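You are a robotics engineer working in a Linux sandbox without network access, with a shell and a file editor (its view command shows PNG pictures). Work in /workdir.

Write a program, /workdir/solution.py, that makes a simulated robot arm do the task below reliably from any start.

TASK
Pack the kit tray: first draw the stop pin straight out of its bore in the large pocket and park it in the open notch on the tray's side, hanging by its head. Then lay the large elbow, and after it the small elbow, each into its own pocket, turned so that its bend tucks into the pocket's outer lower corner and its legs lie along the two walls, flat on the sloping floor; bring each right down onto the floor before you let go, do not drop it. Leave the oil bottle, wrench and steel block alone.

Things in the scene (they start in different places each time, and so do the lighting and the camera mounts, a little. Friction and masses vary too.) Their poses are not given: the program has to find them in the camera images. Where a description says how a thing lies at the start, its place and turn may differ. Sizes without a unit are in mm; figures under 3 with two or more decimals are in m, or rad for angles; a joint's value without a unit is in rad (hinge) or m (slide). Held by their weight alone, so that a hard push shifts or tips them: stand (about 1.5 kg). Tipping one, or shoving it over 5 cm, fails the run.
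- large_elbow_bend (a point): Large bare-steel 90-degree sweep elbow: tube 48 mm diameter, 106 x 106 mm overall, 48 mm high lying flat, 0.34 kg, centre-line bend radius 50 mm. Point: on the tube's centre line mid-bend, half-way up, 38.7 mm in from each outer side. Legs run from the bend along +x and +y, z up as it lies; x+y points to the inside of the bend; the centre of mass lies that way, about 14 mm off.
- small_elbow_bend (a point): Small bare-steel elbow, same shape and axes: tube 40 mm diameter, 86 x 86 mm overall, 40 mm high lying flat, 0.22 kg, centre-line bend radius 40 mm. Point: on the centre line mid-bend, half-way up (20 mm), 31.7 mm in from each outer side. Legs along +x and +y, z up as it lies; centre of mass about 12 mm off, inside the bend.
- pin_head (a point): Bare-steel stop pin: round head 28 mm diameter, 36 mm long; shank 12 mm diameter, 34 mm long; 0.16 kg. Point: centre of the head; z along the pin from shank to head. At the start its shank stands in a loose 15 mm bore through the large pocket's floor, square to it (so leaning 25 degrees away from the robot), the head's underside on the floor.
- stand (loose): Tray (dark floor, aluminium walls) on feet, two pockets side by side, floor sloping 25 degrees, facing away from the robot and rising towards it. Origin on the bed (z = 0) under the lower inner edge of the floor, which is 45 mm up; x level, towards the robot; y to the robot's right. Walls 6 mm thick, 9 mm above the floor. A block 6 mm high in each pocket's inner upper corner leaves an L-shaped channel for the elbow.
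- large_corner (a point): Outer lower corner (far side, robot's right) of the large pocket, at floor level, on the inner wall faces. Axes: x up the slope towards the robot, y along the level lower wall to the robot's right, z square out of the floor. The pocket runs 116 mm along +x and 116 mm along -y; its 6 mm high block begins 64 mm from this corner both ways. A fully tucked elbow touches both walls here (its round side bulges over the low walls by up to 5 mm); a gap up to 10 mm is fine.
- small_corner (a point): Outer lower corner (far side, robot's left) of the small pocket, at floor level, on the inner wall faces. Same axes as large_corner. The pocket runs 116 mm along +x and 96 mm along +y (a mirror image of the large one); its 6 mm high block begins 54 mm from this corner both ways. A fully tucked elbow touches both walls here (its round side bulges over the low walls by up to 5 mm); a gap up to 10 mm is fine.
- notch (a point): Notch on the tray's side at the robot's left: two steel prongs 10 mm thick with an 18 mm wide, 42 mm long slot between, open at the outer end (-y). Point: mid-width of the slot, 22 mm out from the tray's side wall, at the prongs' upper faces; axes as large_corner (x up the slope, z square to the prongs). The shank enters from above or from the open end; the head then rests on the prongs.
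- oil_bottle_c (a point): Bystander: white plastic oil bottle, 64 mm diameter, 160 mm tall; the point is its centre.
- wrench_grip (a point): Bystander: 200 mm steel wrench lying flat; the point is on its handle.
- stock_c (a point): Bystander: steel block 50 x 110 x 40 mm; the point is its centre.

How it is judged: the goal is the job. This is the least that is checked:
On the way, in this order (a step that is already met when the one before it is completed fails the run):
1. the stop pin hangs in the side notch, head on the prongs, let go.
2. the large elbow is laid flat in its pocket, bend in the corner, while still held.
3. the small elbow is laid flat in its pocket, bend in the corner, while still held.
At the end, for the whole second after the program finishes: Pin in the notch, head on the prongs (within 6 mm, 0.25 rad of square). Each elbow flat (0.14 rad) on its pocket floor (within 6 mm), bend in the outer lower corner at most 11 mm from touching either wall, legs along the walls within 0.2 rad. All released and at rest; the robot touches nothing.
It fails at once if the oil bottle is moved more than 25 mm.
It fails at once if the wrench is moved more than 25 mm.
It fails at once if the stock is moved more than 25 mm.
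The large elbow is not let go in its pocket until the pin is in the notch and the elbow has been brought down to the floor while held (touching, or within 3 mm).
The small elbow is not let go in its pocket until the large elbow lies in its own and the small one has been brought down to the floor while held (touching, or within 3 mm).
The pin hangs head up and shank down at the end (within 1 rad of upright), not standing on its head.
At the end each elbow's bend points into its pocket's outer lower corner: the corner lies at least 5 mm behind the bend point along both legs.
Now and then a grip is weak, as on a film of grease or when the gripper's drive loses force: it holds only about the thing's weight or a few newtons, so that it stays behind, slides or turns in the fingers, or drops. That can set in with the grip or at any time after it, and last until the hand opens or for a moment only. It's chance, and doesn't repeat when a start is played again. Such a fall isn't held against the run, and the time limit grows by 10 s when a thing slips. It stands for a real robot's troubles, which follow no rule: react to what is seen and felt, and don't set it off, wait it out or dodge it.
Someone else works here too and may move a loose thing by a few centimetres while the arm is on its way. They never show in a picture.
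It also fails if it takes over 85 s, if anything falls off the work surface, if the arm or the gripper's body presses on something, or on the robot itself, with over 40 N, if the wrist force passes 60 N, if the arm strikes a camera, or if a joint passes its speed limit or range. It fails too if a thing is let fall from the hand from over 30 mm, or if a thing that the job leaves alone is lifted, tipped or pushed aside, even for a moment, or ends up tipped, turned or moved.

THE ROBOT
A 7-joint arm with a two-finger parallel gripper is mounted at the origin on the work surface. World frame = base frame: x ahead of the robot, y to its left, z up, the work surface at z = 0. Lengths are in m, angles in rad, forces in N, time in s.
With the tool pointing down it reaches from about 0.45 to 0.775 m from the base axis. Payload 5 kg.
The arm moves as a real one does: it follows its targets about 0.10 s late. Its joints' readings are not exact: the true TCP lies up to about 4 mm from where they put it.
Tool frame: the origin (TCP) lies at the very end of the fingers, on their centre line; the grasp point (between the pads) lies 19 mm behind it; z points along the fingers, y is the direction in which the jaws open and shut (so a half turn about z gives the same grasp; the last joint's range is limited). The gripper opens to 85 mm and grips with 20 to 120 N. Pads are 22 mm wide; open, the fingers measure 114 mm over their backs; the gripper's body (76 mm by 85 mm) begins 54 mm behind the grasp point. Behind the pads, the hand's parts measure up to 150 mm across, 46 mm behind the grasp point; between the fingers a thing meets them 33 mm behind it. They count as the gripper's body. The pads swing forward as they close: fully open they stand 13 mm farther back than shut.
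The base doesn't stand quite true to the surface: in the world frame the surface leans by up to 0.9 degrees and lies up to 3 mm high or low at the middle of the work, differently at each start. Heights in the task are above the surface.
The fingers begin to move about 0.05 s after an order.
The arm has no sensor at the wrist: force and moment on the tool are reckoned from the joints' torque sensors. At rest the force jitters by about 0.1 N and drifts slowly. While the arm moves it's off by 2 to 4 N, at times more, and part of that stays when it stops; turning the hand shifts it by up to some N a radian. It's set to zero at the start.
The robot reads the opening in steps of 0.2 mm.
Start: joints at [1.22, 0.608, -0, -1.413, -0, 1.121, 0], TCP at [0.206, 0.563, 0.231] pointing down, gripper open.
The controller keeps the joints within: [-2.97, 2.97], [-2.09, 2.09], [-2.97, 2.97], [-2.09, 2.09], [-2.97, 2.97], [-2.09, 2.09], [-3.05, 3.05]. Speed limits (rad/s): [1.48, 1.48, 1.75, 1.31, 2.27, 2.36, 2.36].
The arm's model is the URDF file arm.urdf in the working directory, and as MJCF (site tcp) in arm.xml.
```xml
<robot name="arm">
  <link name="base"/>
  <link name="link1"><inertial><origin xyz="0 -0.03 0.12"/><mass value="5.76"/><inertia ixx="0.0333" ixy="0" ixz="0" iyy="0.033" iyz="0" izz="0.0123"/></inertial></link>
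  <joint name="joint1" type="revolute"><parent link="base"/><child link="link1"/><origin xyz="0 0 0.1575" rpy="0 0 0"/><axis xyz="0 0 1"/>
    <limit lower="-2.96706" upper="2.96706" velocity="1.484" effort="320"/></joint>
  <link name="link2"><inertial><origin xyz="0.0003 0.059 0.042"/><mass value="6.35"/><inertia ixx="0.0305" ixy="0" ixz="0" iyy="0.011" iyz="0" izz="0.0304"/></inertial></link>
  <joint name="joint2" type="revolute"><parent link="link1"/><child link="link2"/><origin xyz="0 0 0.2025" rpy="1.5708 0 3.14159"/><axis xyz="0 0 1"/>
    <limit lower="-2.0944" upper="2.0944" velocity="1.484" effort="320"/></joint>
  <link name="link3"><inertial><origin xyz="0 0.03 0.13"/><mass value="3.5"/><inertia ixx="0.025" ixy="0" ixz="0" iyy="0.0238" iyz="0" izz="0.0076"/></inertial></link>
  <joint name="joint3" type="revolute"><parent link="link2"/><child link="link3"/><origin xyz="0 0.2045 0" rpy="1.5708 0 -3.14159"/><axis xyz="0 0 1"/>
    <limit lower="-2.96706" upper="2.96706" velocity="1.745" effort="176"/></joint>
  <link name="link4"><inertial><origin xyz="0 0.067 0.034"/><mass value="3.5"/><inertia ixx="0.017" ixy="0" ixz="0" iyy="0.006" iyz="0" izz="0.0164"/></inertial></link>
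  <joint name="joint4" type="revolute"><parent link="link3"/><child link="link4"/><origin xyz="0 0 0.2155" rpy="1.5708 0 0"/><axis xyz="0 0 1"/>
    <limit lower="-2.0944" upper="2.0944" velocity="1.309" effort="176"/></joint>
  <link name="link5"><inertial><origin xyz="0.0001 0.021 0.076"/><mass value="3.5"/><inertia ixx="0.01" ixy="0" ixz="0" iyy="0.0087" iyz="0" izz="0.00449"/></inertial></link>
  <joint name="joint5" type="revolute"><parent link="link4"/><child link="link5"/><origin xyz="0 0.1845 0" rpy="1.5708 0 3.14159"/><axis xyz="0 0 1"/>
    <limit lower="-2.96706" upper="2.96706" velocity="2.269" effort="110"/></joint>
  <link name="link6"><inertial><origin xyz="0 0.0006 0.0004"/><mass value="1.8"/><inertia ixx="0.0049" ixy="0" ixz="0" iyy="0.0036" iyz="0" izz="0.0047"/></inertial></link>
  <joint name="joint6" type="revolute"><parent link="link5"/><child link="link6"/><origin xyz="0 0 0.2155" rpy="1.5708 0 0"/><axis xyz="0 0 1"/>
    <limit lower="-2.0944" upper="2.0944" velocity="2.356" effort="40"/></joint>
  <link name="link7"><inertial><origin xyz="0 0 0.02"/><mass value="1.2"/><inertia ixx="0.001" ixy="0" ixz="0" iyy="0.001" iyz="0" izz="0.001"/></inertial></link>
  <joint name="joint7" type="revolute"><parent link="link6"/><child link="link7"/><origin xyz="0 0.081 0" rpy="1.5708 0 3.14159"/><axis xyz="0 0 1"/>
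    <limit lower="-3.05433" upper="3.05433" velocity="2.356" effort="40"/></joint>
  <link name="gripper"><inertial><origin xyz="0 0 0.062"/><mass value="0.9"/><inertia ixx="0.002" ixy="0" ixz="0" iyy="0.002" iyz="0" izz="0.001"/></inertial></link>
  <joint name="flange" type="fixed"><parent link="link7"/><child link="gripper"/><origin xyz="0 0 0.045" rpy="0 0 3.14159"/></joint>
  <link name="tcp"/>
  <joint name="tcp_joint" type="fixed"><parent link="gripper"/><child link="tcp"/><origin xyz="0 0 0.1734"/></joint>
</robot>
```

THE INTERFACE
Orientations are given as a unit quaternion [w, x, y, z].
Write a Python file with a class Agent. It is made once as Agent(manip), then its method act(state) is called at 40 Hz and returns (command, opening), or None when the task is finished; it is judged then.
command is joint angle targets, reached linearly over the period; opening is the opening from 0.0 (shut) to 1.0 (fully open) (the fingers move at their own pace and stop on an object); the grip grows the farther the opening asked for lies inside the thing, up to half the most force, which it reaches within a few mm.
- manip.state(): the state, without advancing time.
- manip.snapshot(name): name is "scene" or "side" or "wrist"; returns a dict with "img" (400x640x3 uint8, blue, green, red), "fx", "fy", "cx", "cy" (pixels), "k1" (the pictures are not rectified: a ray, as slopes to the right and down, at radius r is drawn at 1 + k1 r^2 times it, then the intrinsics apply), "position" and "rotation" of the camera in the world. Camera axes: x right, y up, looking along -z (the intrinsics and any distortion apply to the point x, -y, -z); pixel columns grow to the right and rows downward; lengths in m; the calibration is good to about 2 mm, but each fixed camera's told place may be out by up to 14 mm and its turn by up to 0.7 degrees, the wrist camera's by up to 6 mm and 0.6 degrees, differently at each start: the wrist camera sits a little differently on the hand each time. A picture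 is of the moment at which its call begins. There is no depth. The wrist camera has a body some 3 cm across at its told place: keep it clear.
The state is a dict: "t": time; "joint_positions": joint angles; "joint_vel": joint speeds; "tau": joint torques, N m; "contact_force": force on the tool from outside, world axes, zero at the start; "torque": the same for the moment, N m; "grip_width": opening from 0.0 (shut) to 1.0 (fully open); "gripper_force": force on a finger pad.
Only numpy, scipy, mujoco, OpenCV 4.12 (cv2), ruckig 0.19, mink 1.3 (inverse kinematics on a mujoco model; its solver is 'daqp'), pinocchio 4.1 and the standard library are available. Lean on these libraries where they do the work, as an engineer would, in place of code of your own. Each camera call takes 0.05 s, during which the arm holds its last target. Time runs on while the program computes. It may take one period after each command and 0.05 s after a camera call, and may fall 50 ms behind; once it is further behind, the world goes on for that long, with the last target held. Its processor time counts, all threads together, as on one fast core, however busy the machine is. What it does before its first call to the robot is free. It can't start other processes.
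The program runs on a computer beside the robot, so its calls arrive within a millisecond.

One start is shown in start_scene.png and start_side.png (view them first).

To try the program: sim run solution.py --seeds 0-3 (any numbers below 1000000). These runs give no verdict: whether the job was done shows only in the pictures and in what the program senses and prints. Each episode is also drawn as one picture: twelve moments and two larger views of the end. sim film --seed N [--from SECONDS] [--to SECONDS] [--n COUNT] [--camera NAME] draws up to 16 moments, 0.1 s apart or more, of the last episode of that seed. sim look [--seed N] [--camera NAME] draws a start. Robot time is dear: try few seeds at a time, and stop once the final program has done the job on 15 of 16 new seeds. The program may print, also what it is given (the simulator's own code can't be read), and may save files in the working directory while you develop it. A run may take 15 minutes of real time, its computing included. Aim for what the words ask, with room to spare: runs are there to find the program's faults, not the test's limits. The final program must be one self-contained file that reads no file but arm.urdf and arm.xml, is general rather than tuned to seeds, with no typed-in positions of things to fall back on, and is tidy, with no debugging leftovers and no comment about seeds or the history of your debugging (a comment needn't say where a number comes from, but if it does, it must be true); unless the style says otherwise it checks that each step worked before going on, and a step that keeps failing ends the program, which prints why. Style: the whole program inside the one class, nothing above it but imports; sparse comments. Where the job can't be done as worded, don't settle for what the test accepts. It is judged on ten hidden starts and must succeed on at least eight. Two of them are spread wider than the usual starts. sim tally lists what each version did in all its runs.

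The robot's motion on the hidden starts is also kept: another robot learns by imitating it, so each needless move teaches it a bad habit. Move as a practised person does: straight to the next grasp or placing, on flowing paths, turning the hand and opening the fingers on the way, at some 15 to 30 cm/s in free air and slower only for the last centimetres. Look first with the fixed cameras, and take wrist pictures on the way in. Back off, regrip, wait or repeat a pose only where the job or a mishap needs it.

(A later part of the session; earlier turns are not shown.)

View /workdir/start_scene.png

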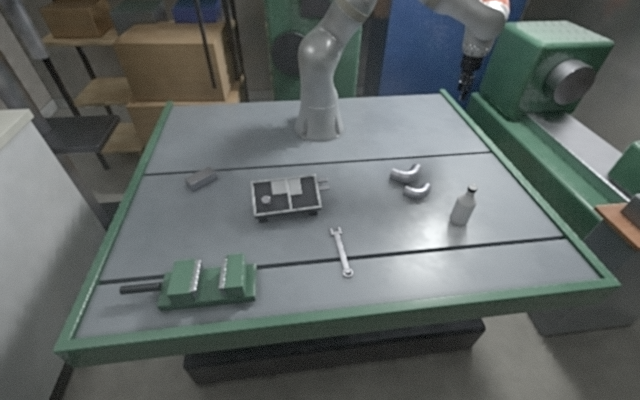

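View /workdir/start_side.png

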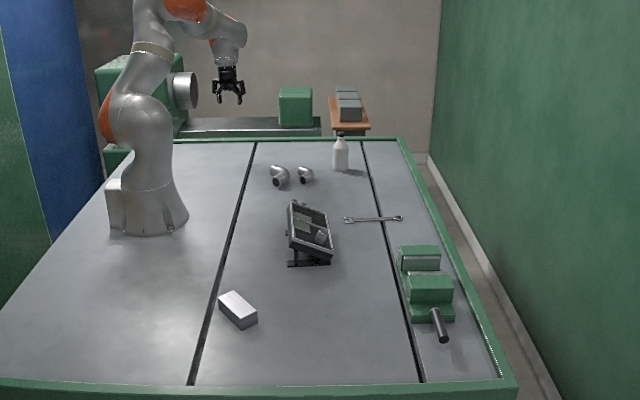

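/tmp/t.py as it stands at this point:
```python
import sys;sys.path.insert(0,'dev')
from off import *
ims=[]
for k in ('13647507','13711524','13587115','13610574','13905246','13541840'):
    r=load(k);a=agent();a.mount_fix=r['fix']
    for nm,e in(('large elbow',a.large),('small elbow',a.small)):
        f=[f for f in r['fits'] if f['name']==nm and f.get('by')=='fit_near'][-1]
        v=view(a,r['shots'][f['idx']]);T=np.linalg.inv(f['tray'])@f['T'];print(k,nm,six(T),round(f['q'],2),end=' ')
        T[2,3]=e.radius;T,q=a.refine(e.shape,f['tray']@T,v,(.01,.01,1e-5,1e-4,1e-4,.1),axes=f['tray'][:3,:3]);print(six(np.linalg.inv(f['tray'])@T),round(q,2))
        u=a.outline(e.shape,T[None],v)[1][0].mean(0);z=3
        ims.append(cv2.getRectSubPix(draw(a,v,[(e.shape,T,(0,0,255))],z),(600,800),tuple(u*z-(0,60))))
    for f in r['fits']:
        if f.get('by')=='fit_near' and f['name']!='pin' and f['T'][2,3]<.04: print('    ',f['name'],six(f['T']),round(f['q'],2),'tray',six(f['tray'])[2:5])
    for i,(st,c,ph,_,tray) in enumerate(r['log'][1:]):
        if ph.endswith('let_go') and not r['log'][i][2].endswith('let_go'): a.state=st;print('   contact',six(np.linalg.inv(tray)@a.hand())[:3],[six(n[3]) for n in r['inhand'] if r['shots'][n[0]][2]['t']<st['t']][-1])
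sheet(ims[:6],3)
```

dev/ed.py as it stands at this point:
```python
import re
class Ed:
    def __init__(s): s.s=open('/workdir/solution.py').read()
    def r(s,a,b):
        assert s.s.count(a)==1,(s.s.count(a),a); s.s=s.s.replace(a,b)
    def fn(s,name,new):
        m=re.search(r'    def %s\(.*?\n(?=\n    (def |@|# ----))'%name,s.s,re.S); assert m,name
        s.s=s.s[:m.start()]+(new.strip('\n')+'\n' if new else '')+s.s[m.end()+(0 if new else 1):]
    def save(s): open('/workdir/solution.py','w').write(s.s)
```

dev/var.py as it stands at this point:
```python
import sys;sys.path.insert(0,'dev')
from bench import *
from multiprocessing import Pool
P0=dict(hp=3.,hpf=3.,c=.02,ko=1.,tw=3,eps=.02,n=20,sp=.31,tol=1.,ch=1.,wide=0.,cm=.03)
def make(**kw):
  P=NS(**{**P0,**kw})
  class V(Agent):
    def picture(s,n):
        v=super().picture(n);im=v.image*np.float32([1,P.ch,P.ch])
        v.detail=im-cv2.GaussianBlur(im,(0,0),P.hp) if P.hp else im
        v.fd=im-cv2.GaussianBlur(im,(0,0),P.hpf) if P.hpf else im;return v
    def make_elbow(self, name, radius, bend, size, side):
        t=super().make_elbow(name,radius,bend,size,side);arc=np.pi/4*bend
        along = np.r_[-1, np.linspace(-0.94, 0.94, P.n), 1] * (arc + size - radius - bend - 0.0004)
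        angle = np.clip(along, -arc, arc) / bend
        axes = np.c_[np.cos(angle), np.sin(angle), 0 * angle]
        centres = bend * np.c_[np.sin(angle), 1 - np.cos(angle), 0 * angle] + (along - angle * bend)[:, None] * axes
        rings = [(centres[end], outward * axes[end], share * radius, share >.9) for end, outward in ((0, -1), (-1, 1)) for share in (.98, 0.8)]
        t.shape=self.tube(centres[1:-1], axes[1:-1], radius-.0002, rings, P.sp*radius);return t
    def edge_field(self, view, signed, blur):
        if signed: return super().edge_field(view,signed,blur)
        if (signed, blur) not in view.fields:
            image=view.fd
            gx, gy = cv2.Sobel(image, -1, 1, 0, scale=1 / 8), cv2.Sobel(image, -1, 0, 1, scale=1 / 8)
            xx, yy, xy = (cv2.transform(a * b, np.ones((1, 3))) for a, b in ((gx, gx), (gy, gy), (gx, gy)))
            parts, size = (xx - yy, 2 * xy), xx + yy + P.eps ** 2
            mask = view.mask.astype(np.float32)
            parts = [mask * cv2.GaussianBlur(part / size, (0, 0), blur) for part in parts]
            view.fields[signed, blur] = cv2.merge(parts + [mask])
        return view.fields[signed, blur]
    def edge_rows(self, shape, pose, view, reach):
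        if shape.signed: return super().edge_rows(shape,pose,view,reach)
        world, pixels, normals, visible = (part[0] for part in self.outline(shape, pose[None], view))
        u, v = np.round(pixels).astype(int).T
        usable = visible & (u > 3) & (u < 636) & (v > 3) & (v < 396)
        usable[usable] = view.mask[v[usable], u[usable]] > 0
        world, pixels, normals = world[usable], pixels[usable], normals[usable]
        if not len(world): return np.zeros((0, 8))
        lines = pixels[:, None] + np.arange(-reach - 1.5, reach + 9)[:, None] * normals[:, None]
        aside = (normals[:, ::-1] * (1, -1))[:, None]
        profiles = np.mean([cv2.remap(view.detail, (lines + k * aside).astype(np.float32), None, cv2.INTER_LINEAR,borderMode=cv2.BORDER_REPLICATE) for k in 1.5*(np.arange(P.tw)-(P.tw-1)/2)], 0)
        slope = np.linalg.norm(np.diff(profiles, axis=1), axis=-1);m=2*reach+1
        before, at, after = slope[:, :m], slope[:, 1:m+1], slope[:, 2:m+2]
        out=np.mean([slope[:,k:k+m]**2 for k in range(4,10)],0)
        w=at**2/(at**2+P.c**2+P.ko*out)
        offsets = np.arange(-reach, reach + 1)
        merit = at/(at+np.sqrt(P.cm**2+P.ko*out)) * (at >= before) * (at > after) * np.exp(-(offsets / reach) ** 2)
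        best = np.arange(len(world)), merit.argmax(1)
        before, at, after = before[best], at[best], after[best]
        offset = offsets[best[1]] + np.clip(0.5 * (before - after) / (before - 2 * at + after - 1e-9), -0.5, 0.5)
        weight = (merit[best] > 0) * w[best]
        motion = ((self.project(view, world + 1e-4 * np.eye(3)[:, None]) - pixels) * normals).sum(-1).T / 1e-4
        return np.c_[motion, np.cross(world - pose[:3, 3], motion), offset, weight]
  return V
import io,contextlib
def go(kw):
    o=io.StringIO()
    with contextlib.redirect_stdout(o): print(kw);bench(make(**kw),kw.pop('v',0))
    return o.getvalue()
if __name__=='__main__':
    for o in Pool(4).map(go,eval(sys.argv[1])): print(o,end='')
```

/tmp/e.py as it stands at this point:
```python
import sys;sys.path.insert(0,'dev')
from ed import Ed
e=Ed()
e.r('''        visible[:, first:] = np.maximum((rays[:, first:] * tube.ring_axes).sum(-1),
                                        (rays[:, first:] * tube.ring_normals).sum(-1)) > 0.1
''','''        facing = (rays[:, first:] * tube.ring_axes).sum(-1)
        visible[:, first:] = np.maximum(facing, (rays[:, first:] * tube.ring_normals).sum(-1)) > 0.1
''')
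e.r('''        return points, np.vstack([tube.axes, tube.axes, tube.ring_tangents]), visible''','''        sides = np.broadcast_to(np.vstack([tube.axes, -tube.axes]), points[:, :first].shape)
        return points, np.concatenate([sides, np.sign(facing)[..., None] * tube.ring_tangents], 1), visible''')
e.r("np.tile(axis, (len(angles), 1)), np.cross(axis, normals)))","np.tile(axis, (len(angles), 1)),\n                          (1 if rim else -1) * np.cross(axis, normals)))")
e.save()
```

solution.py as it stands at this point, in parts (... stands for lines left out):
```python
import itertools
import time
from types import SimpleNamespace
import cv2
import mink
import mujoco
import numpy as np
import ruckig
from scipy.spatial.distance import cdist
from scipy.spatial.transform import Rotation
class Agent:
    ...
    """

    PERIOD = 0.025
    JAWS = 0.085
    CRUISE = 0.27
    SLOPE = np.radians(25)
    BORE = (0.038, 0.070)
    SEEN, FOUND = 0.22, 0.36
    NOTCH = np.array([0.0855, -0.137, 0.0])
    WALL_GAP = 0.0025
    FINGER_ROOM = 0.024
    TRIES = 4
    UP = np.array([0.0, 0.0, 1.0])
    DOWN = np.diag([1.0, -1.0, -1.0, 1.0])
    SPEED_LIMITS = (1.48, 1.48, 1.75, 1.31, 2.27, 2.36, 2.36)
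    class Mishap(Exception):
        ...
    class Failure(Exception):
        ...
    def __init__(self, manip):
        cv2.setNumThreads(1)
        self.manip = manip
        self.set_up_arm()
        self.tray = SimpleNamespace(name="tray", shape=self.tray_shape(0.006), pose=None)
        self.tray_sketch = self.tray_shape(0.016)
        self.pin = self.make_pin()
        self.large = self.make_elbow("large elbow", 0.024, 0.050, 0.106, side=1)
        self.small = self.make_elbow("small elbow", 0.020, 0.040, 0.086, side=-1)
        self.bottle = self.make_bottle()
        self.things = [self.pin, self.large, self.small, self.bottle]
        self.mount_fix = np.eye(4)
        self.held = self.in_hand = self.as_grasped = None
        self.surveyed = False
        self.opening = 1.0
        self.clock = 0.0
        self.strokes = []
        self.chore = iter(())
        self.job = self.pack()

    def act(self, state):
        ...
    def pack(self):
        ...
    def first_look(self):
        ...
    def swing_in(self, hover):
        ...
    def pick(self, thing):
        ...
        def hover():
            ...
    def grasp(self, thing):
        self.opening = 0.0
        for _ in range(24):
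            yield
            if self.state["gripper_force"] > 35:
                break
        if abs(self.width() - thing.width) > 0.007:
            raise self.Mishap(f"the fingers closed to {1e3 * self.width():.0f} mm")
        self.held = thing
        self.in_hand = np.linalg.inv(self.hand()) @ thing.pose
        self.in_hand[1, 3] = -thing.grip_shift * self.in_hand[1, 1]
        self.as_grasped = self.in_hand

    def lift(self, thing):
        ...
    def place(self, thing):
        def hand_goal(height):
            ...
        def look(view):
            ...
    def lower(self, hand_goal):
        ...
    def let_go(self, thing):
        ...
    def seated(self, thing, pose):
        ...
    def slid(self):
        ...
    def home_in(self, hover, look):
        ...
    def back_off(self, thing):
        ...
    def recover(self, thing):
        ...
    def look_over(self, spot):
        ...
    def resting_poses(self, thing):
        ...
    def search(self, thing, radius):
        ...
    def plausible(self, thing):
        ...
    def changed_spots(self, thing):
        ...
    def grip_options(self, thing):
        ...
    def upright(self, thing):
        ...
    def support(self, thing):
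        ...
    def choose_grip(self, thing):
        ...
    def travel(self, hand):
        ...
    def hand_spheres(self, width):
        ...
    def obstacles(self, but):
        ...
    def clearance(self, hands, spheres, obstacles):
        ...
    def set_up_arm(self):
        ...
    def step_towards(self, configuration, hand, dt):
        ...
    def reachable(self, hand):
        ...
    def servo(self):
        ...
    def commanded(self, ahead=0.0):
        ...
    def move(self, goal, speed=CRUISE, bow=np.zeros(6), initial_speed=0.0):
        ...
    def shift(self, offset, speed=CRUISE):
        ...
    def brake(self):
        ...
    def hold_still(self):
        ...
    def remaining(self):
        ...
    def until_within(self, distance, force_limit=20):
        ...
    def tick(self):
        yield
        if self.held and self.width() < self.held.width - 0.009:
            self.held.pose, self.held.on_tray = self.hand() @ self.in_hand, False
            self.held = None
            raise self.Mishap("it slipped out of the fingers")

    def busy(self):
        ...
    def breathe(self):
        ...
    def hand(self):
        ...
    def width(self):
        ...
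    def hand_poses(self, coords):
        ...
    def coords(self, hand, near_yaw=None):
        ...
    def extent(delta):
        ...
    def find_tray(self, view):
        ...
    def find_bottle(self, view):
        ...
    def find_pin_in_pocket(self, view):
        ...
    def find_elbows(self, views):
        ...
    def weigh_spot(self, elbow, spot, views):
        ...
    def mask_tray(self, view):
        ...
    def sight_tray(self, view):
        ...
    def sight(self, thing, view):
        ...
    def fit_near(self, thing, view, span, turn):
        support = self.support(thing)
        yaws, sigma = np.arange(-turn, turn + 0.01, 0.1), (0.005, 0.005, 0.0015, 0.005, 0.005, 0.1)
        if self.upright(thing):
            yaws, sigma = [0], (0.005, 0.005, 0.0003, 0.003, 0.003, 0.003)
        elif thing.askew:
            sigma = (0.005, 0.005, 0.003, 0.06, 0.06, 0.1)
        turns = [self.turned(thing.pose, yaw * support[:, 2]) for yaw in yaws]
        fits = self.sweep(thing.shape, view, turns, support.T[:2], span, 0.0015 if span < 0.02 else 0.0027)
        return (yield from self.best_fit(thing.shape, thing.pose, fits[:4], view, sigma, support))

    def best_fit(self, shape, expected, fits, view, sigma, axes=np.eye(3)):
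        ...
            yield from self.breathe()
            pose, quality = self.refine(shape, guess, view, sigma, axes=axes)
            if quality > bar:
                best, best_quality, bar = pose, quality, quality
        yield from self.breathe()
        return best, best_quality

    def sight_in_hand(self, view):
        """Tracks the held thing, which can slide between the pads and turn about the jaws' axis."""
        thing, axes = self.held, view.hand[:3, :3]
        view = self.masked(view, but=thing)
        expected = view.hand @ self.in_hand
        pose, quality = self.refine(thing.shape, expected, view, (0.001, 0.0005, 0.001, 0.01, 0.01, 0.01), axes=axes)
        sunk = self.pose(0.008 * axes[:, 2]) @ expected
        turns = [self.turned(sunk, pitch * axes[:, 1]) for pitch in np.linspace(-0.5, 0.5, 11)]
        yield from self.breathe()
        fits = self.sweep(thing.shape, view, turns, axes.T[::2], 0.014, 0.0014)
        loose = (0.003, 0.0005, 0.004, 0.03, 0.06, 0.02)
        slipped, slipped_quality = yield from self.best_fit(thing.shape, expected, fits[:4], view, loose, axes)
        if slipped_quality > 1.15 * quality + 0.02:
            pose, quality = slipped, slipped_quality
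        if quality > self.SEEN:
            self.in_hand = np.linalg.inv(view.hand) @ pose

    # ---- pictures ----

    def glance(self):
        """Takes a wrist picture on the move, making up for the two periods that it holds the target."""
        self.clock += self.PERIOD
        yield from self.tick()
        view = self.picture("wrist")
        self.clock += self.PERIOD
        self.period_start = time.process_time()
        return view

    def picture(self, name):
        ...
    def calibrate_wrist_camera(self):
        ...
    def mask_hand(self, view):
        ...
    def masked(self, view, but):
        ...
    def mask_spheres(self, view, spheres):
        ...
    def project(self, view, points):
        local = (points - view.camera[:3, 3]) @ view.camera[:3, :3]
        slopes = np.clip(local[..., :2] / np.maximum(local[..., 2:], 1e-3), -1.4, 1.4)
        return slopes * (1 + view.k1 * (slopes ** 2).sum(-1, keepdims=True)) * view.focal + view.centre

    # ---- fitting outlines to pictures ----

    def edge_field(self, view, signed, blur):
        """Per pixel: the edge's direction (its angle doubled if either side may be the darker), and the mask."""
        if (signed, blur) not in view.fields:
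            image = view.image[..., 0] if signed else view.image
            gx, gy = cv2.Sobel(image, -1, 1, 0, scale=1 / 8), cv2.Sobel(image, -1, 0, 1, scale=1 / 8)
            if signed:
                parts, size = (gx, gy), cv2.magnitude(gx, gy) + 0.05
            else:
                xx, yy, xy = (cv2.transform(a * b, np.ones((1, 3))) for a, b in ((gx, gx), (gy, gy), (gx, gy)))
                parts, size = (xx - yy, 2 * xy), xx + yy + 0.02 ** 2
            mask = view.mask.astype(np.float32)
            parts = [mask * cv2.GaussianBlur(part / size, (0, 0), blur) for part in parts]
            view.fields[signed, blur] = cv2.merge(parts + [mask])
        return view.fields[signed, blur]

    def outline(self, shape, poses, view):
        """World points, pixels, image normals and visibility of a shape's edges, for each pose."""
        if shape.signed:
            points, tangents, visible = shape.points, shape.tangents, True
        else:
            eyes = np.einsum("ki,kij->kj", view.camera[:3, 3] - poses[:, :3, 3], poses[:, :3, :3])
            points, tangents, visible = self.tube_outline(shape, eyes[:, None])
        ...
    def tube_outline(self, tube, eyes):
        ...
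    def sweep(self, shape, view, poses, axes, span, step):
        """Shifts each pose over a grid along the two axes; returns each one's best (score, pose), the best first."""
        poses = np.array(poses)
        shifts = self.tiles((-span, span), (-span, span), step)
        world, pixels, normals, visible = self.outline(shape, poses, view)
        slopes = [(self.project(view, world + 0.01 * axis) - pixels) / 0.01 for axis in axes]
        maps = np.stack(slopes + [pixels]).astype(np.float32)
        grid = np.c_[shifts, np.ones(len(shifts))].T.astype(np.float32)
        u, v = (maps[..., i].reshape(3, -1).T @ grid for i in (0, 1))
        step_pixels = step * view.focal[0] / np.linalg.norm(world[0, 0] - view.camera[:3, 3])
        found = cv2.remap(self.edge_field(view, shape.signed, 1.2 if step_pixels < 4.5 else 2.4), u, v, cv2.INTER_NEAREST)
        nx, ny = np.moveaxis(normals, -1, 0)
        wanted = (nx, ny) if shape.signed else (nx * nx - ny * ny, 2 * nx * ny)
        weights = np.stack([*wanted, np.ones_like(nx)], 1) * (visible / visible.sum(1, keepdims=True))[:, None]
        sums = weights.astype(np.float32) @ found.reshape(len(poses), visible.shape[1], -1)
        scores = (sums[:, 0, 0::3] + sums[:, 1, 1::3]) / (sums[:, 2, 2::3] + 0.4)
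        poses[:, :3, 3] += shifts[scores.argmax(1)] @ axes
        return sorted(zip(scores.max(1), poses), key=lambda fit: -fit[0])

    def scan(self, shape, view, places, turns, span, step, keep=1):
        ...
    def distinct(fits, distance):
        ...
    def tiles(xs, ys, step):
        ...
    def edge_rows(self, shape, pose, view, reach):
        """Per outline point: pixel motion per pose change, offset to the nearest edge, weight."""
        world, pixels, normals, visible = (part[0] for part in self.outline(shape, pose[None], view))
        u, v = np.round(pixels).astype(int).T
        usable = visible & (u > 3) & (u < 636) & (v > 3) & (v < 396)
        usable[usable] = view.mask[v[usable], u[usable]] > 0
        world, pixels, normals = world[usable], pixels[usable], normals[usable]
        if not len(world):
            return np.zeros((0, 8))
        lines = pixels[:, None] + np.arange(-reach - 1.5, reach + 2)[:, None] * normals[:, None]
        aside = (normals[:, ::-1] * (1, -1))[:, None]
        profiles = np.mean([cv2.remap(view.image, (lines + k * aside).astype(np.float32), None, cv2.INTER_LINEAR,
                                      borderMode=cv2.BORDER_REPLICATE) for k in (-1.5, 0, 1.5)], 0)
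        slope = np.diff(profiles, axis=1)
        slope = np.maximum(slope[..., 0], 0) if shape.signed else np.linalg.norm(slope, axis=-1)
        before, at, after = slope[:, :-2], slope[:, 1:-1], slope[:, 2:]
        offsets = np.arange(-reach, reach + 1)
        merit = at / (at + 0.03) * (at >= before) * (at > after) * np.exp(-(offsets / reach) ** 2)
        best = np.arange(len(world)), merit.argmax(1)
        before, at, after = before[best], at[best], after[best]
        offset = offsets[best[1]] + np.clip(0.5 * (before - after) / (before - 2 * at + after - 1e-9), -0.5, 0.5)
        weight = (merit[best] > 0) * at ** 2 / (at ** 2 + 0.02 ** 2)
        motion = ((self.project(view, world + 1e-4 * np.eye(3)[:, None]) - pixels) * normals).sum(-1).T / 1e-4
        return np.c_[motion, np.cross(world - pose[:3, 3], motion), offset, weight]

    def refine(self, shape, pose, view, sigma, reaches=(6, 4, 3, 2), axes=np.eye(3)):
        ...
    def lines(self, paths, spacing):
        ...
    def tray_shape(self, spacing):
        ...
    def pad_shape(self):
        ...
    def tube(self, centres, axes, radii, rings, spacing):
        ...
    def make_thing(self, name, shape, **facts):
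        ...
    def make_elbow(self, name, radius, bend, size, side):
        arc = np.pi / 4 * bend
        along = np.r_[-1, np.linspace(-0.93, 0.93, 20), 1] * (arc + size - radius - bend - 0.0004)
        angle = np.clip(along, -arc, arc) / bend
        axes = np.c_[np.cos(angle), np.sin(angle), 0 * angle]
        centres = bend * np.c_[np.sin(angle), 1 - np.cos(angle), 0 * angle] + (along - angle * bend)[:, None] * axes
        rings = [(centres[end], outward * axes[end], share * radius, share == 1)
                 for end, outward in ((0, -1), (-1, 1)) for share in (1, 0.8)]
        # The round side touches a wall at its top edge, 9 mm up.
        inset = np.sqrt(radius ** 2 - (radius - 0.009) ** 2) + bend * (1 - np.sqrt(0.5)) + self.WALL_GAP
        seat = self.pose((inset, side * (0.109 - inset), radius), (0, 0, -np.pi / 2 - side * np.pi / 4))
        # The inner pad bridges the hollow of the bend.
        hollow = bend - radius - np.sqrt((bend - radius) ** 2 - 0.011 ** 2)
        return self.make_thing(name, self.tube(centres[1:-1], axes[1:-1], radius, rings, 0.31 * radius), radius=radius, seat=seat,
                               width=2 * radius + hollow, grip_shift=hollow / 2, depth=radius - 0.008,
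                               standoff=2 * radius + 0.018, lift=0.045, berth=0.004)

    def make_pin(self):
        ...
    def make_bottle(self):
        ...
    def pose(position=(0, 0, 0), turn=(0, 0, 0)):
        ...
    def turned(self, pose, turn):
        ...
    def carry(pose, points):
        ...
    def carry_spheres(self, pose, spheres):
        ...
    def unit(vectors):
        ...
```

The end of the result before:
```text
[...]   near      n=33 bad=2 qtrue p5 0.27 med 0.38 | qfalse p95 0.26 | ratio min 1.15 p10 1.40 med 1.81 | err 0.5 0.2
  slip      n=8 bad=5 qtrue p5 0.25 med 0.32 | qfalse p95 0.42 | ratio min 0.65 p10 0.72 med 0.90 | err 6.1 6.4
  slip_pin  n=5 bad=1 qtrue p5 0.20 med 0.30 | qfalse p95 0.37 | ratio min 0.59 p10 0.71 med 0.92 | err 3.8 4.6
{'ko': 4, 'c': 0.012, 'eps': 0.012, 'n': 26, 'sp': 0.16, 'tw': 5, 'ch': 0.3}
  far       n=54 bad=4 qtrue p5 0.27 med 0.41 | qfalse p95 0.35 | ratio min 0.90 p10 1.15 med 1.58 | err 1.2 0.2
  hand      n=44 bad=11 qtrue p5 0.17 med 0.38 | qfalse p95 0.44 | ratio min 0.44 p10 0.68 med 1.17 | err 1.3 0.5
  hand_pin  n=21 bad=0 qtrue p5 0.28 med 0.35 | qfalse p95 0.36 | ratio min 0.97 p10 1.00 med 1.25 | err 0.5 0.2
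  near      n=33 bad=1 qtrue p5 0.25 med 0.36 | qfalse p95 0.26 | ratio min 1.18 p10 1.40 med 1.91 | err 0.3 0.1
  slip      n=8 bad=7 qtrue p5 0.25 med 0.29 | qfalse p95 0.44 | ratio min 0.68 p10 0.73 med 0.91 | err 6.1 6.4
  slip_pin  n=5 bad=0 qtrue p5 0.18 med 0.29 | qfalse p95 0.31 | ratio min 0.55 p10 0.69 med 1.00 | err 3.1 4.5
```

```bash
cd /workdir; export OPENBLAS_NUM_THREADS=1; cat > /tmp/t.py <<'E'
import sys;sys.path.insert(0,'dev')
from var import *
A=make(ko=3,c=.012,eps=.012,n=26,sp=.16,tw=5);bench(A,1)
a=A(Fake());a.period_start=1e18;ims=[]
for c in C:
    if c['kind'] in('hand','slip') and c['name']!='pin':
        a.mount_fix=c['fix'];v=view(a,c['shot']);e=next(t for t in a.things if t.name==c['name']);a.held=e;a.as_grasped=a.in_hand=c['G']
        run(a.sight_in_hand(v))
        if np.linalg.norm(a.in_hand[:3,3]-c['T'][:3,3])>.004:
            im=draw(a,v,[(e.shape,v.hand@c['T'],(0,255,0)),(e.shape,v.hand@a.in_hand,(0,0,255))],2,v.mask)[160:700,260:740].copy();cv2.putText(im,f"{c['k']} {c['i']}",(5,20),0,.6,(0,255,255),2);ims.append(im)
sheet(ims[:12],4)
E
python /tmp/t.py
```

View /tmp/z.png

```text
hand_pin 13346041 10 pin False 0.30 0.29 [   0.5   -0.3   -3.9  179.9    8.4 -180. ]
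hand 13346041 21 small elbow False 0.23 0.23 [   0.5   -1.4  -14.3  179.8    1.  -178.7]
slip 13346041 22 small elbow False 0.43 0.01 [   0.5   -1.5  -10.4  179.2    4.4 -180. ]
slip 13346041 23 small elbow True 0.30 0.46 [   1.2   -1.8  -18.6 -179.    12.4 -179.9]
slip 13346041 24 small elbow True 0.28 0.01 [   0.7   -1.3  -13.3 -179.9    8.2 -179.7]
slip 13346041 25 small elbow False 0.26 0.26 [   0.5   -2.    -8.9 -179.7    8.7 -179.8]
far 13541840 2 small elbow True 0.47 0.32 [-7.7 10.6  4.9 -0.  -0.1  9.4]
slip 13541840 22 small elbow True 0.35 0.45 [  0.1  -1.4 -12.3 179.3  12.5 179.2]
slip 13541840 23 small elbow True 0.29 0.39 [ -0.1  -1.5 -12.5 179.9  11.1 179.7]
slip 13541840 24 small elbow True 0.23 0.32 [  0.1  -1.8  -8.8 179.6   1.3 179.9]
slip 13541840 25 small elbow True 0.34 0.22 [ -0.7  -1.7  -4.1 179.7  10.7 178.9]
hand_pin 13587115 10 pin False 0.35 0.33 [   0.6   -0.2   -5.4 -180.    -0.   180. ]
hand 13587115 20 small elbow False 0.37 0.38 [  -0.3   -1.5  -12.4 -180.     0.  -179.9]
hand 13587115 21 small elbow False 0.44 0.41 [  -0.2   -1.2  -12.6  180.    -0.  -179.6]
hand 13587115 22 small elbow False 0.37 0.39 [  -0.5   -1.4  -12.4 -180.    -0.1 -179.8]
far 13610574 2 large elbow True 0.28 0.30 [-5.  -2.8 -4.7  0.   0.   9.2]
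hand_pin 13610574 8 pin False 0.40 0.38 [   1.    -0.1   -6.9 -179.7    1.9  180. ]
hand 13610574 15 large elbow True 0.41 0.29 [   1.7   -1.3  -20.5 -179.7    3.9 -179.9]
hand 13610574 16 large elbow True 0.44 0.45 [   1.8   -1.2  -19.5 -179.7    0.4  179.6]
near 13628291 13 large elbow True 0.27 0.21 [-2.2  5.9 -5.3 -0.  -0.  -4.7]
far 13628291 2 small elbow True 0.37 0.39 [ 3.2 -9.  -0.5  0.   0.1 -3.3]
far 13628291 5 small elbow False 0.30 0.29 [ 1.6 -4.1  0.5  0.1  0.3 -0.4]
hand_pin 13628291 9 pin False 0.37 0.39 [   0.1   -0.    -4.4  179.8    8.6 -180. ]
hand_pin 13628291 10 pin False 0.34 0.34 [   0.2   -0.2   -4.2  179.7    8.7 -180. ]
hand 13628291 17 large elbow True 0.16 0.35 [  1.    1.  -20.1 179.5  -5.7  -0.4]
hand 13628291 18 large elbow True 0.19 0.40 [  1.1   1.  -20.1 179.3  -6.2  -0.3]
hand 13628291 19 large elbow True 0.24 0.44 [   1.5    1.   -21.1 -179.7   -8.3   -0.7]
hand 13628291 20 large elbow True 0.23 0.38 [  2.7   1.  -18.1 179.7   6.9   0.7]
hand 13628291 21 large elbow True 0.18 0.31 [   1.5    1.2  -20.2 -179.6   -1.7   -0.1]
far 13647507 3 large elbow True 0.41 0.27 [-6.2  4.5  8.7 -0.2  0.2 -2.1]
hand_pin 13647507 9 pin False 0.29 0.29 [  0.2   0.2  -4.2 180.    8.5 180. ]
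slip_pin 13647507 10 pin False 0.30 0.26 [   2.1    0.1   -2.8 -179.5    4.9 -180. ]
slip_pin 13647507 11 pin False 0.36 0.21 [  1.5  -0.1   0.9 179.3   4.  180. ]
slip_pin 13647507 12 pin False 0.31 0.31 [  2.2  -0.2  -0.2 178.7   3.8 180. ]
hand 13647507 18 large elbow False 0.29 0.35 [  0.5   0.9 -16.5 180.    0.1  -0.4]
hand 13647507 22 small elbow False 0.31 0.37 [  -0.3    0.7  -13.1 -180.     0.1   -0.6]
hand 13647507 23 small elbow False 0.42 0.45 [  -0.3    0.8  -12.7 -180.     0.1   -0.7]
hand 13647507 24 small elbow True 0.37 0.39 [  0.6   1.6 -15.5 180.    0.5  -0. ]
slip_pin 13711524 9 pin False 0.19 0.33 [   2.9   -0.5   -0.6  179.6   -4.5 -180. ]
slip_pin 13711524 10 pin False 0.21 0.23 [   3.1   -0.3   -1.8  179.3   -4.7 -180. ]
hand 13711524 15 large elbow False 0.40 0.45 [   0.3    0.9  -17.1 -180.     0.2   -0.2]
hand 13711524 21 small elbow False 0.47 0.45 [ -0.3   1.  -12.2 179.9  -0.1  -0.5]
far 13905246 1 small elbow False 0.28 0.29 [-2.7 -6.2  3.   0.1  0.   0.7]
far 13905246 3 small elbow True 0.26 0.24 [-2.3 -9.4  5.   0.   0.  -7.8]
hand 13905246 15 large elbow False 0.30 0.28 [  -0.4    1.1  -15.3 -179.9    8.7    0. ]
hand 13905246 21 small elbow False 0.20 0.21 [   0.3   -1.6  -14.6  179.4    0.  -178.5]
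  far       n=54 bad=5 qtrue p5 0.29 med 0.43 | qfalse p95 0.37 | ratio min 0.92 p10 1.15 med 1.59 | err 1.1 0.2
  hand      n=44 bad=8 qtrue p5 0.19 med 0.40 | qfalse p95 0.45 | ratio min 0.46 p10 0.67 med 1.19 | err 1.1 0.5
  hand_pin  n=21 bad=0 qtrue p5 0.29 med 0.37 | qfalse p95 0.38 | ratio min 0.95 p10 1.03 med 1.26 | err 0.5 0.3
  near      n=33 bad=1 qtrue p5 0.27 med 0.39 | qfalse p95 0.28 | ratio min 1.22 p10 1.41 med 1.93 | err 0.3 0.1
  slip      n=8 bad=6 qtrue p5 0.24 med 0.30 | qfalse p95 0.46 | ratio min 0.65 p10 0.70 med 0.88 | err 6.1 9.7
  slip_pin  n=5 bad=0 qtrue p5 0.20 med 0.30 | qfalse p95 0.33 | ratio min 0.57 p10 0.70 med 1.00 | err 3.1 4.7
```

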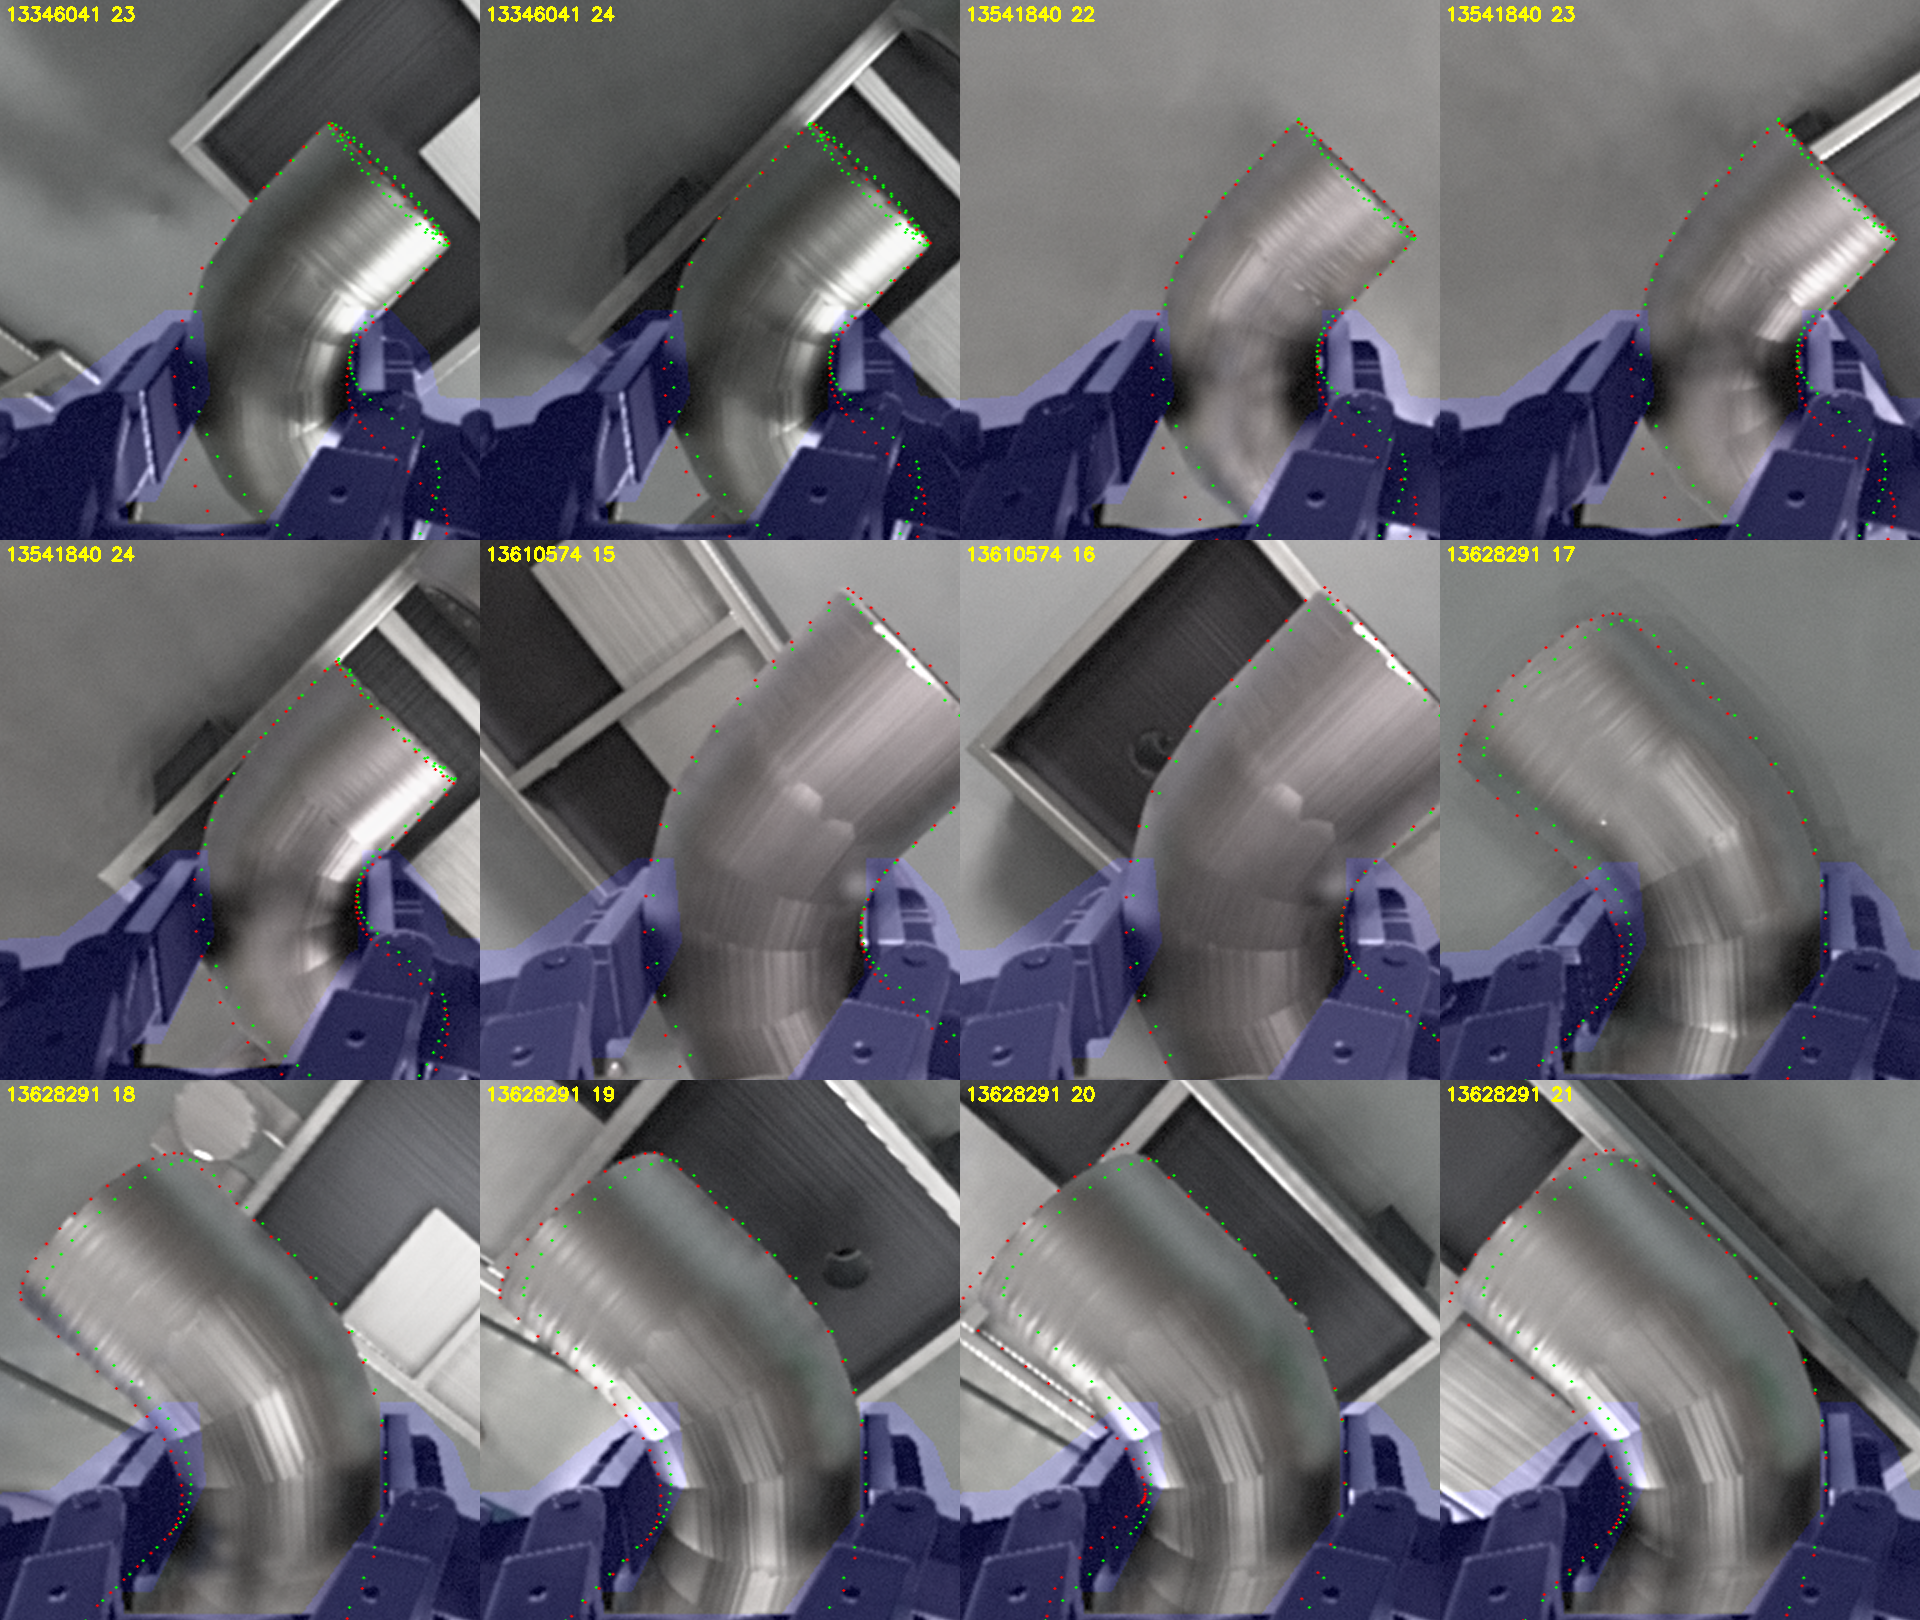

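```bash
cd /workdir; export OPENBLAS_NUM_THREADS=1; cat > /tmp/e.py <<'E'
import sys;sys.path.insert(0,'dev')
from ed import Ed
e=Ed()
e.fn('edge_field','''
    def edge_field(self, view, signed, blur):
        """Per pixel: the edge's direction (its angle doubled if either side may be the darker), and the mask."""
        if (signed, blur) not in view.fields:
            # Shiny steel is told from soft shadows and reflections by its sharp edges.
            image = view.image[..., 0] if signed else view.image - cv2.blur(view.image, (11, 11))
            gx, gy = cv2.Sobel(image, -1, 1, 0, scale=1 / 8), cv2.Sobel(image, -1, 0, 1, scale=1 / 8)
            if signed:
                parts, size = (gx, gy), cv2.magnitude(gx, gy) + 0.05
            else:
                xx, yy, xy = (cv2.transform(a * b, np.ones((1, 3))) for a, b in ((gx, gx), (gy, gy), (gx, gy)))
                parts, size = (xx - yy, 2 * xy), xx + yy + self.FAINT ** 2
            mask = view.mask.astype(np.float32)
            parts = [mask * cv2.GaussianBlur(part / size, (0, 0), blur) for part in parts]
            view.fields[signed, blur] = cv2.merge(parts + [mask])
        return view.fields[signed, blur]
''')
e.r("    NOTCH =","    FAINT = 0.012\n    NOTCH =")
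e.r('''        lines = pixels[:, None] + np.arange(-reach - 1.5, reach + 2)[:, None]''','''        lines = pixels[:, None] + np.arange(-reach - 1.5, reach + 9)[:, None]''')
e.r("for k in (-1.5, 0, 1.5)], 0)","for k in (-3, -1.5, 0, 1.5, 3)], 0)")
e.r('''        before, at, after = slope[:, :-2], slope[:, 1:-1], slope[:, 2:]
        offsets = np.arange(-reach, reach + 1)
        merit = at / (at + 0.03) * (at''','''        offsets = np.arange(-reach, reach + 1)
        before, at, after, _, *outside = (slope[:, k:k + len(offsets)] for k in range(10))
        # A true outline has calm background beyond it; grinding marks on the steel have not.
        clutter = (0 if shape.signed else 3) * np.mean(np.square(outside), 0)
        merit = at / (at + np.sqrt(0.03 ** 2 + clutter)) * (at''')
e.r("at ** 2 / (at ** 2 + 0.02 ** 2)","at ** 2 / (at ** 2 + self.FAINT ** 2 + clutter[best])")
e.r('''        visible[:, first:] = np.maximum(facing, (rays[:, first:] * tube.ring_normals).sum(-1)) > 0.1
''','''        near_side = (rays[:, first:] * tube.ring_normals).sum(-1) > 0.1
        visible[:, first:] = near_side | (facing > 0.25)
''')
e.r("np.sign(facing)[..., None]","np.where(facing > 0.25, 1, -1)[..., None]")
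e.r("np.linspace(-0.93, 0.93, 20)","np.linspace(-0.94, 0.94, 26)")
e.r("share == 1)","share > 0.9)");e.r("for share in (1, 0.8)]","for share in (0.98, 0.8)]");e.r("radius, rings, 0.31 * radius)","radius - 0.0002, rings, 0.17 * radius)")
e.fn('sight_in_hand','''
    def sight_in_hand(self, view):
        """Tracks the held thing, which can slide between the pads and, less readily, turn in them."""
        thing, axes = self.held, view.hand[:3, :3]
        view = self.masked(view, but=thing)
        expected = view.hand @ self.in_hand
        swings = thing is self.pin and self.faltered
        guesses = [self.pose(depth * axes[:, 2]) @ expected for depth in (0, -0.004, 0.004, 0.008, 0.012)]
        sunk = self.pose(0.008 * axes[:, 2]) @ expected
        turns = [self.turned(sunk, pitch * axes[:, 1]) for pitch in np.linspace(-0.4, 0.4, 9)]
        guesses += [pose for _, pose in self.sweep(thing.shape, view, turns, axes.T[::2], 0.014, 0.0014)[:4]]
        sigma = (0.001, 0.0005, 0.003 if self.faltered else 0.0015, 0.005, 0.04 if swings else 0.005, 0.01)
        best = 0.0
        for guess in guesses:
            yield from self.breathe()
            pose, quality = self.refine(thing.shape, guess, view, sigma, axes=axes)
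            seen = np.linalg.inv(view.hand) @ pose
            slide = seen[:3, 3] - self.as_grasped[:3, 3]
            turn = Rotation.from_matrix(seen[:3, :3] @ self.as_grasped[:3, :3].T).magnitude()
            doubt = (abs(slide[0]) / 0.03 + max(slide[2], -3 * slide[2]) / 0.06) / (3 if self.faltered else 1)
            doubt += turn / (2.0 if swings else 0.4)
            if quality > self.SEEN and quality * np.exp(-doubt) > best:
                best, self.in_hand = quality * np.exp(-doubt), seen
''')
e.r("        self.as_grasped = self.in_hand\n","        self.as_grasped, self.faltered = self.in_hand, False\n")
e.r("        self.surveyed = False\n","        self.surveyed = self.faltered = False\n")
e.r('''        yield
        if self.held and self.width()''','''        yield
        self.faltered |= self.state["gripper_force"] < 35
        if self.held and self.width()''')
e.r('''        yaws, sigma = np.arange(-turn, turn + 0.01, 0.1), (0.005, 0.005, 0.0015, 0.005, 0.005, 0.1)''','''        yaws, sigma = np.arange(-turn, turn + 0.01, 0.1), (0.005, 0.005, 0.002, 0.005, 0.005, 0.1)''')
e.r('''        turns = [self.turned(thing.pose, yaw * support[:, 2]) for yaw in yaws]
''','''        expected = thing.pose.copy()
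        if not thing.on_tray:
            expected[2, 3] = (expected[2, 3] + thing.radius) / 2
        turns = [self.turned(expected, yaw * support[:, 2]) for yaw in yaws]
''')
e.r("self.best_fit(thing.shape, thing.pose, fits[:4]","self.best_fit(thing.shape, expected, fits[:4]")
e.r("SEEN, FOUND = 0.22, 0.36","SEEN, FOUND = 0.18, 0.3")
e.save()
E
python /tmp/e.py; python dev/bench.py v
```

```text
far 13346041 2 small elbow False 0.31 0.30 [-0.  -0.3 -1.1  0.1  0.2  0.1]
far 13346041 3 small elbow False 0.23 0.24 [-2.1 -3.  -2.2  0.   0.3 -7.2]
hand 13346041 21 small elbow True 0.24 0.25 [   0.9   -1.    -3.1  179.9    0.1 -179.4]
slip 13346041 22 small elbow True 0.37 0.39 [   0.5   -1.3   -0.9  180.     0.1 -180. ]
slip 13346041 23 small elbow True 0.49 0.32 [   1.    -1.3  -11.5 -180.     5.7 -179.9]
slip 13346041 24 small elbow True 0.39 0.29 [   1.1   -1.1  -11.9 -180.     5.7 -179.7]
slip 13346041 25 small elbow True 0.29 0.26 [   2.3   -1.   -13.2  179.9    0.1 -179.5]
far 13541840 3 large elbow False 0.27 0.25 [ 0.4 -2.1  4.3  0.1  0.1  2.7]
far 13541840 2 small elbow True 0.41 0.34 [ 11.1  14.5   3.9  -0.   -0.1 336.2]
far 13541840 3 small elbow True 0.40 0.27 [ 12.5  13.    2.9  -0.   -0.1 336.7]
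slip 13541840 22 small elbow False 0.34 0.47 [   0.7   -1.2   -7.   180.     5.7 -179.7]
slip 13541840 23 small elbow False 0.28 0.39 [   1.1   -1.    -7.4  179.9    0.1 -179.9]
slip 13541840 24 small elbow True 0.36 0.25 [   1.7   -1.    -8.5  179.9    0.1 -179.8]
slip 13541840 25 small elbow True 0.23 0.28 [   0.9   -1.     3.3  180.     0.  -179.8]
far 13587115 2 large elbow False 0.30 0.28 [-1.6 -4.1 -2.4  0.  -0.1 -3.9]
hand_pin 13587115 9 pin False 0.32 0.31 [  0.1  -0.2  -4.9 179.9   0.1 180. ]
hand 13587115 21 small elbow False 0.42 0.43 [  -0.1   -1.2  -12.8  180.    -0.  -179.6]
far 13610574 2 large elbow False 0.28 0.27 [-1.5 -2.4 -1.6  0.1  0.   5.1]
hand 13610574 15 large elbow False 0.44 0.41 [   1.6   -1.4  -17.3  180.     0.  -179.7]
hand 13610574 16 large elbow True 0.43 0.34 [   1.9   -1.5  -19.1 -180.     0.   179.9]
hand 13610574 23 small elbow False 0.38 0.44 [   0.5   -1.2  -13.8  180.     0.  -179.9]
near 13628291 14 large elbow True 0.22 0.18 [ 2.5 -2.8  4.4  0.   0.  -2.7]
far 13628291 2 small elbow False 0.28 0.37 [-0.2 -5.8  1.1 -0.   0.2  3. ]
far 13628291 5 small elbow True 0.33 0.34 [  26.6   10.2   -0.    -0.1    0.2 -272.5]
near 13628291 12 small elbow True 0.30 0.15 [ 1.9 -3.8 -1.1 -0.1  0.   0.9]
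hand 13628291 17 large elbow True 0.18 0.40 [   1.     0.9  -21.2 -179.9   -8.5   -0.4]
hand 13628291 18 large elbow True 0.22 0.46 [   1.1    0.9  -21.2 -180.    -8.5   -0.3]
hand 13628291 19 large elbow True 0.27 0.42 [   1.4    0.8  -20.9 -180.    -8.6   -0.5]
hand 13628291 20 large elbow True 0.27 0.40 [   1.4    0.8  -20.7 -180.    -8.6   -0.5]
hand 13628291 21 large elbow True 0.16 0.31 [   1.2    0.9  -21.2 -180.    -8.6   -0.4]
far 13647507 3 large elbow True 0.36 0.31 [-5.7  4.2  8.  -0.2  0.1 -1.9]
far 13647507 4 large elbow True 0.33 0.36 [-1.3 18.1  1.8 -0.1  0.   0.5]
slip_pin 13647507 10 pin False 0.28 0.21 [  0.2  -0.6   2.9 180.    3.2 180. ]
slip_pin 13647507 11 pin False 0.37 0.35 [   1.6   -0.1    0.7  179.9    4.2 -180. ]
slip_pin 13647507 12 pin False 0.33 0.22 [   2.6   -0.1   -1.2  180.     4.9 -180. ]
hand 13647507 22 small elbow False 0.37 0.39 [  -0.4    0.7  -13.4 -180.     0.    -0.5]
hand 13647507 23 small elbow False 0.49 0.46 [  -0.5    0.6  -12.  -180.     0.1   -0.9]
hand 13647507 24 small elbow False 0.39 0.36 [  -0.4    0.5  -12.6 -179.9    0.1   -1. ]
slip_pin 13711524 9 pin False 0.17 0.21 [  1.8  -0.9   1.6 179.9  -4.6 180. ]
slip_pin 13711524 10 pin False 0.26 0.28 [  2.7  -0.5  -0.8 180.   -4.4 180. ]
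hand 13711524 14 large elbow False 0.38 0.38 [  -0.1    1.   -17.  -180.     0.    -0. ]
hand 13711524 22 small elbow False 0.42 0.40 [  -0.1    1.3  -13.6 -180.     0.    -0.6]
far 13905246 2 small elbow False 0.27 0.28 [ 1.3 -7.4  1.8  0.1 -0.  -0.5]
far 13905246 3 small elbow False 0.27 0.25 [ 0.6  0.6  3.1  0.   0.  -0.1]
far 13905246 4 small elbow False 0.25 0.23 [ 1.4  0.2  5.6  0.   0.  -0.3]
hand 13905246 21 small elbow True 0.27 0.23 [   0.3   -1.1  -15.4  180.     0.  -179.4]
hand 13905246 22 small elbow True 0.38 0.25 [   0.2   -1.   -15.2 -180.    -0.  -179.5]
hand 13905246 23 small elbow True 0.32 0.43 [   0.2   -1.   -15.5 -180.    -0.  -179.7]
  far       n=54 bad=5 qtrue p5 0.27 med 0.39 | qfalse p95 0.37 | ratio min 0.77 p10 1.01 med 1.43 | err 1.2 0.3
  hand      n=44 bad=10 qtrue p5 0.22 med 0.43 | qfalse p95 0.45 | ratio min 0.45 p10 0.70 med 1.22 | err 1.9 0.3
  hand_pin  n=21 bad=0 qtrue p5 0.31 med 0.38 | qfalse p95 0.31 | ratio min 1.04 p10 1.32 med 1.73 | err 0.6 0.1
  near      n=33 bad=2 qtrue p5 0.27 med 0.40 | qfalse p95 0.29 | ratio min 1.19 p10 1.49 med 1.98 | err 0.3 0.1
  slip      n=8 bad=6 qtrue p5 0.25 med 0.35 | qfalse p95 0.44 | ratio min 0.73 p10 0.73 med 1.05 | err 5.4 0.4
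  slip_pin  n=5 bad=0 qtrue p5 0.19 med 0.28 | qfalse p95 0.33 | ratio min 0.81 p10 0.86 med 1.06 | err 2.8 4.4
```

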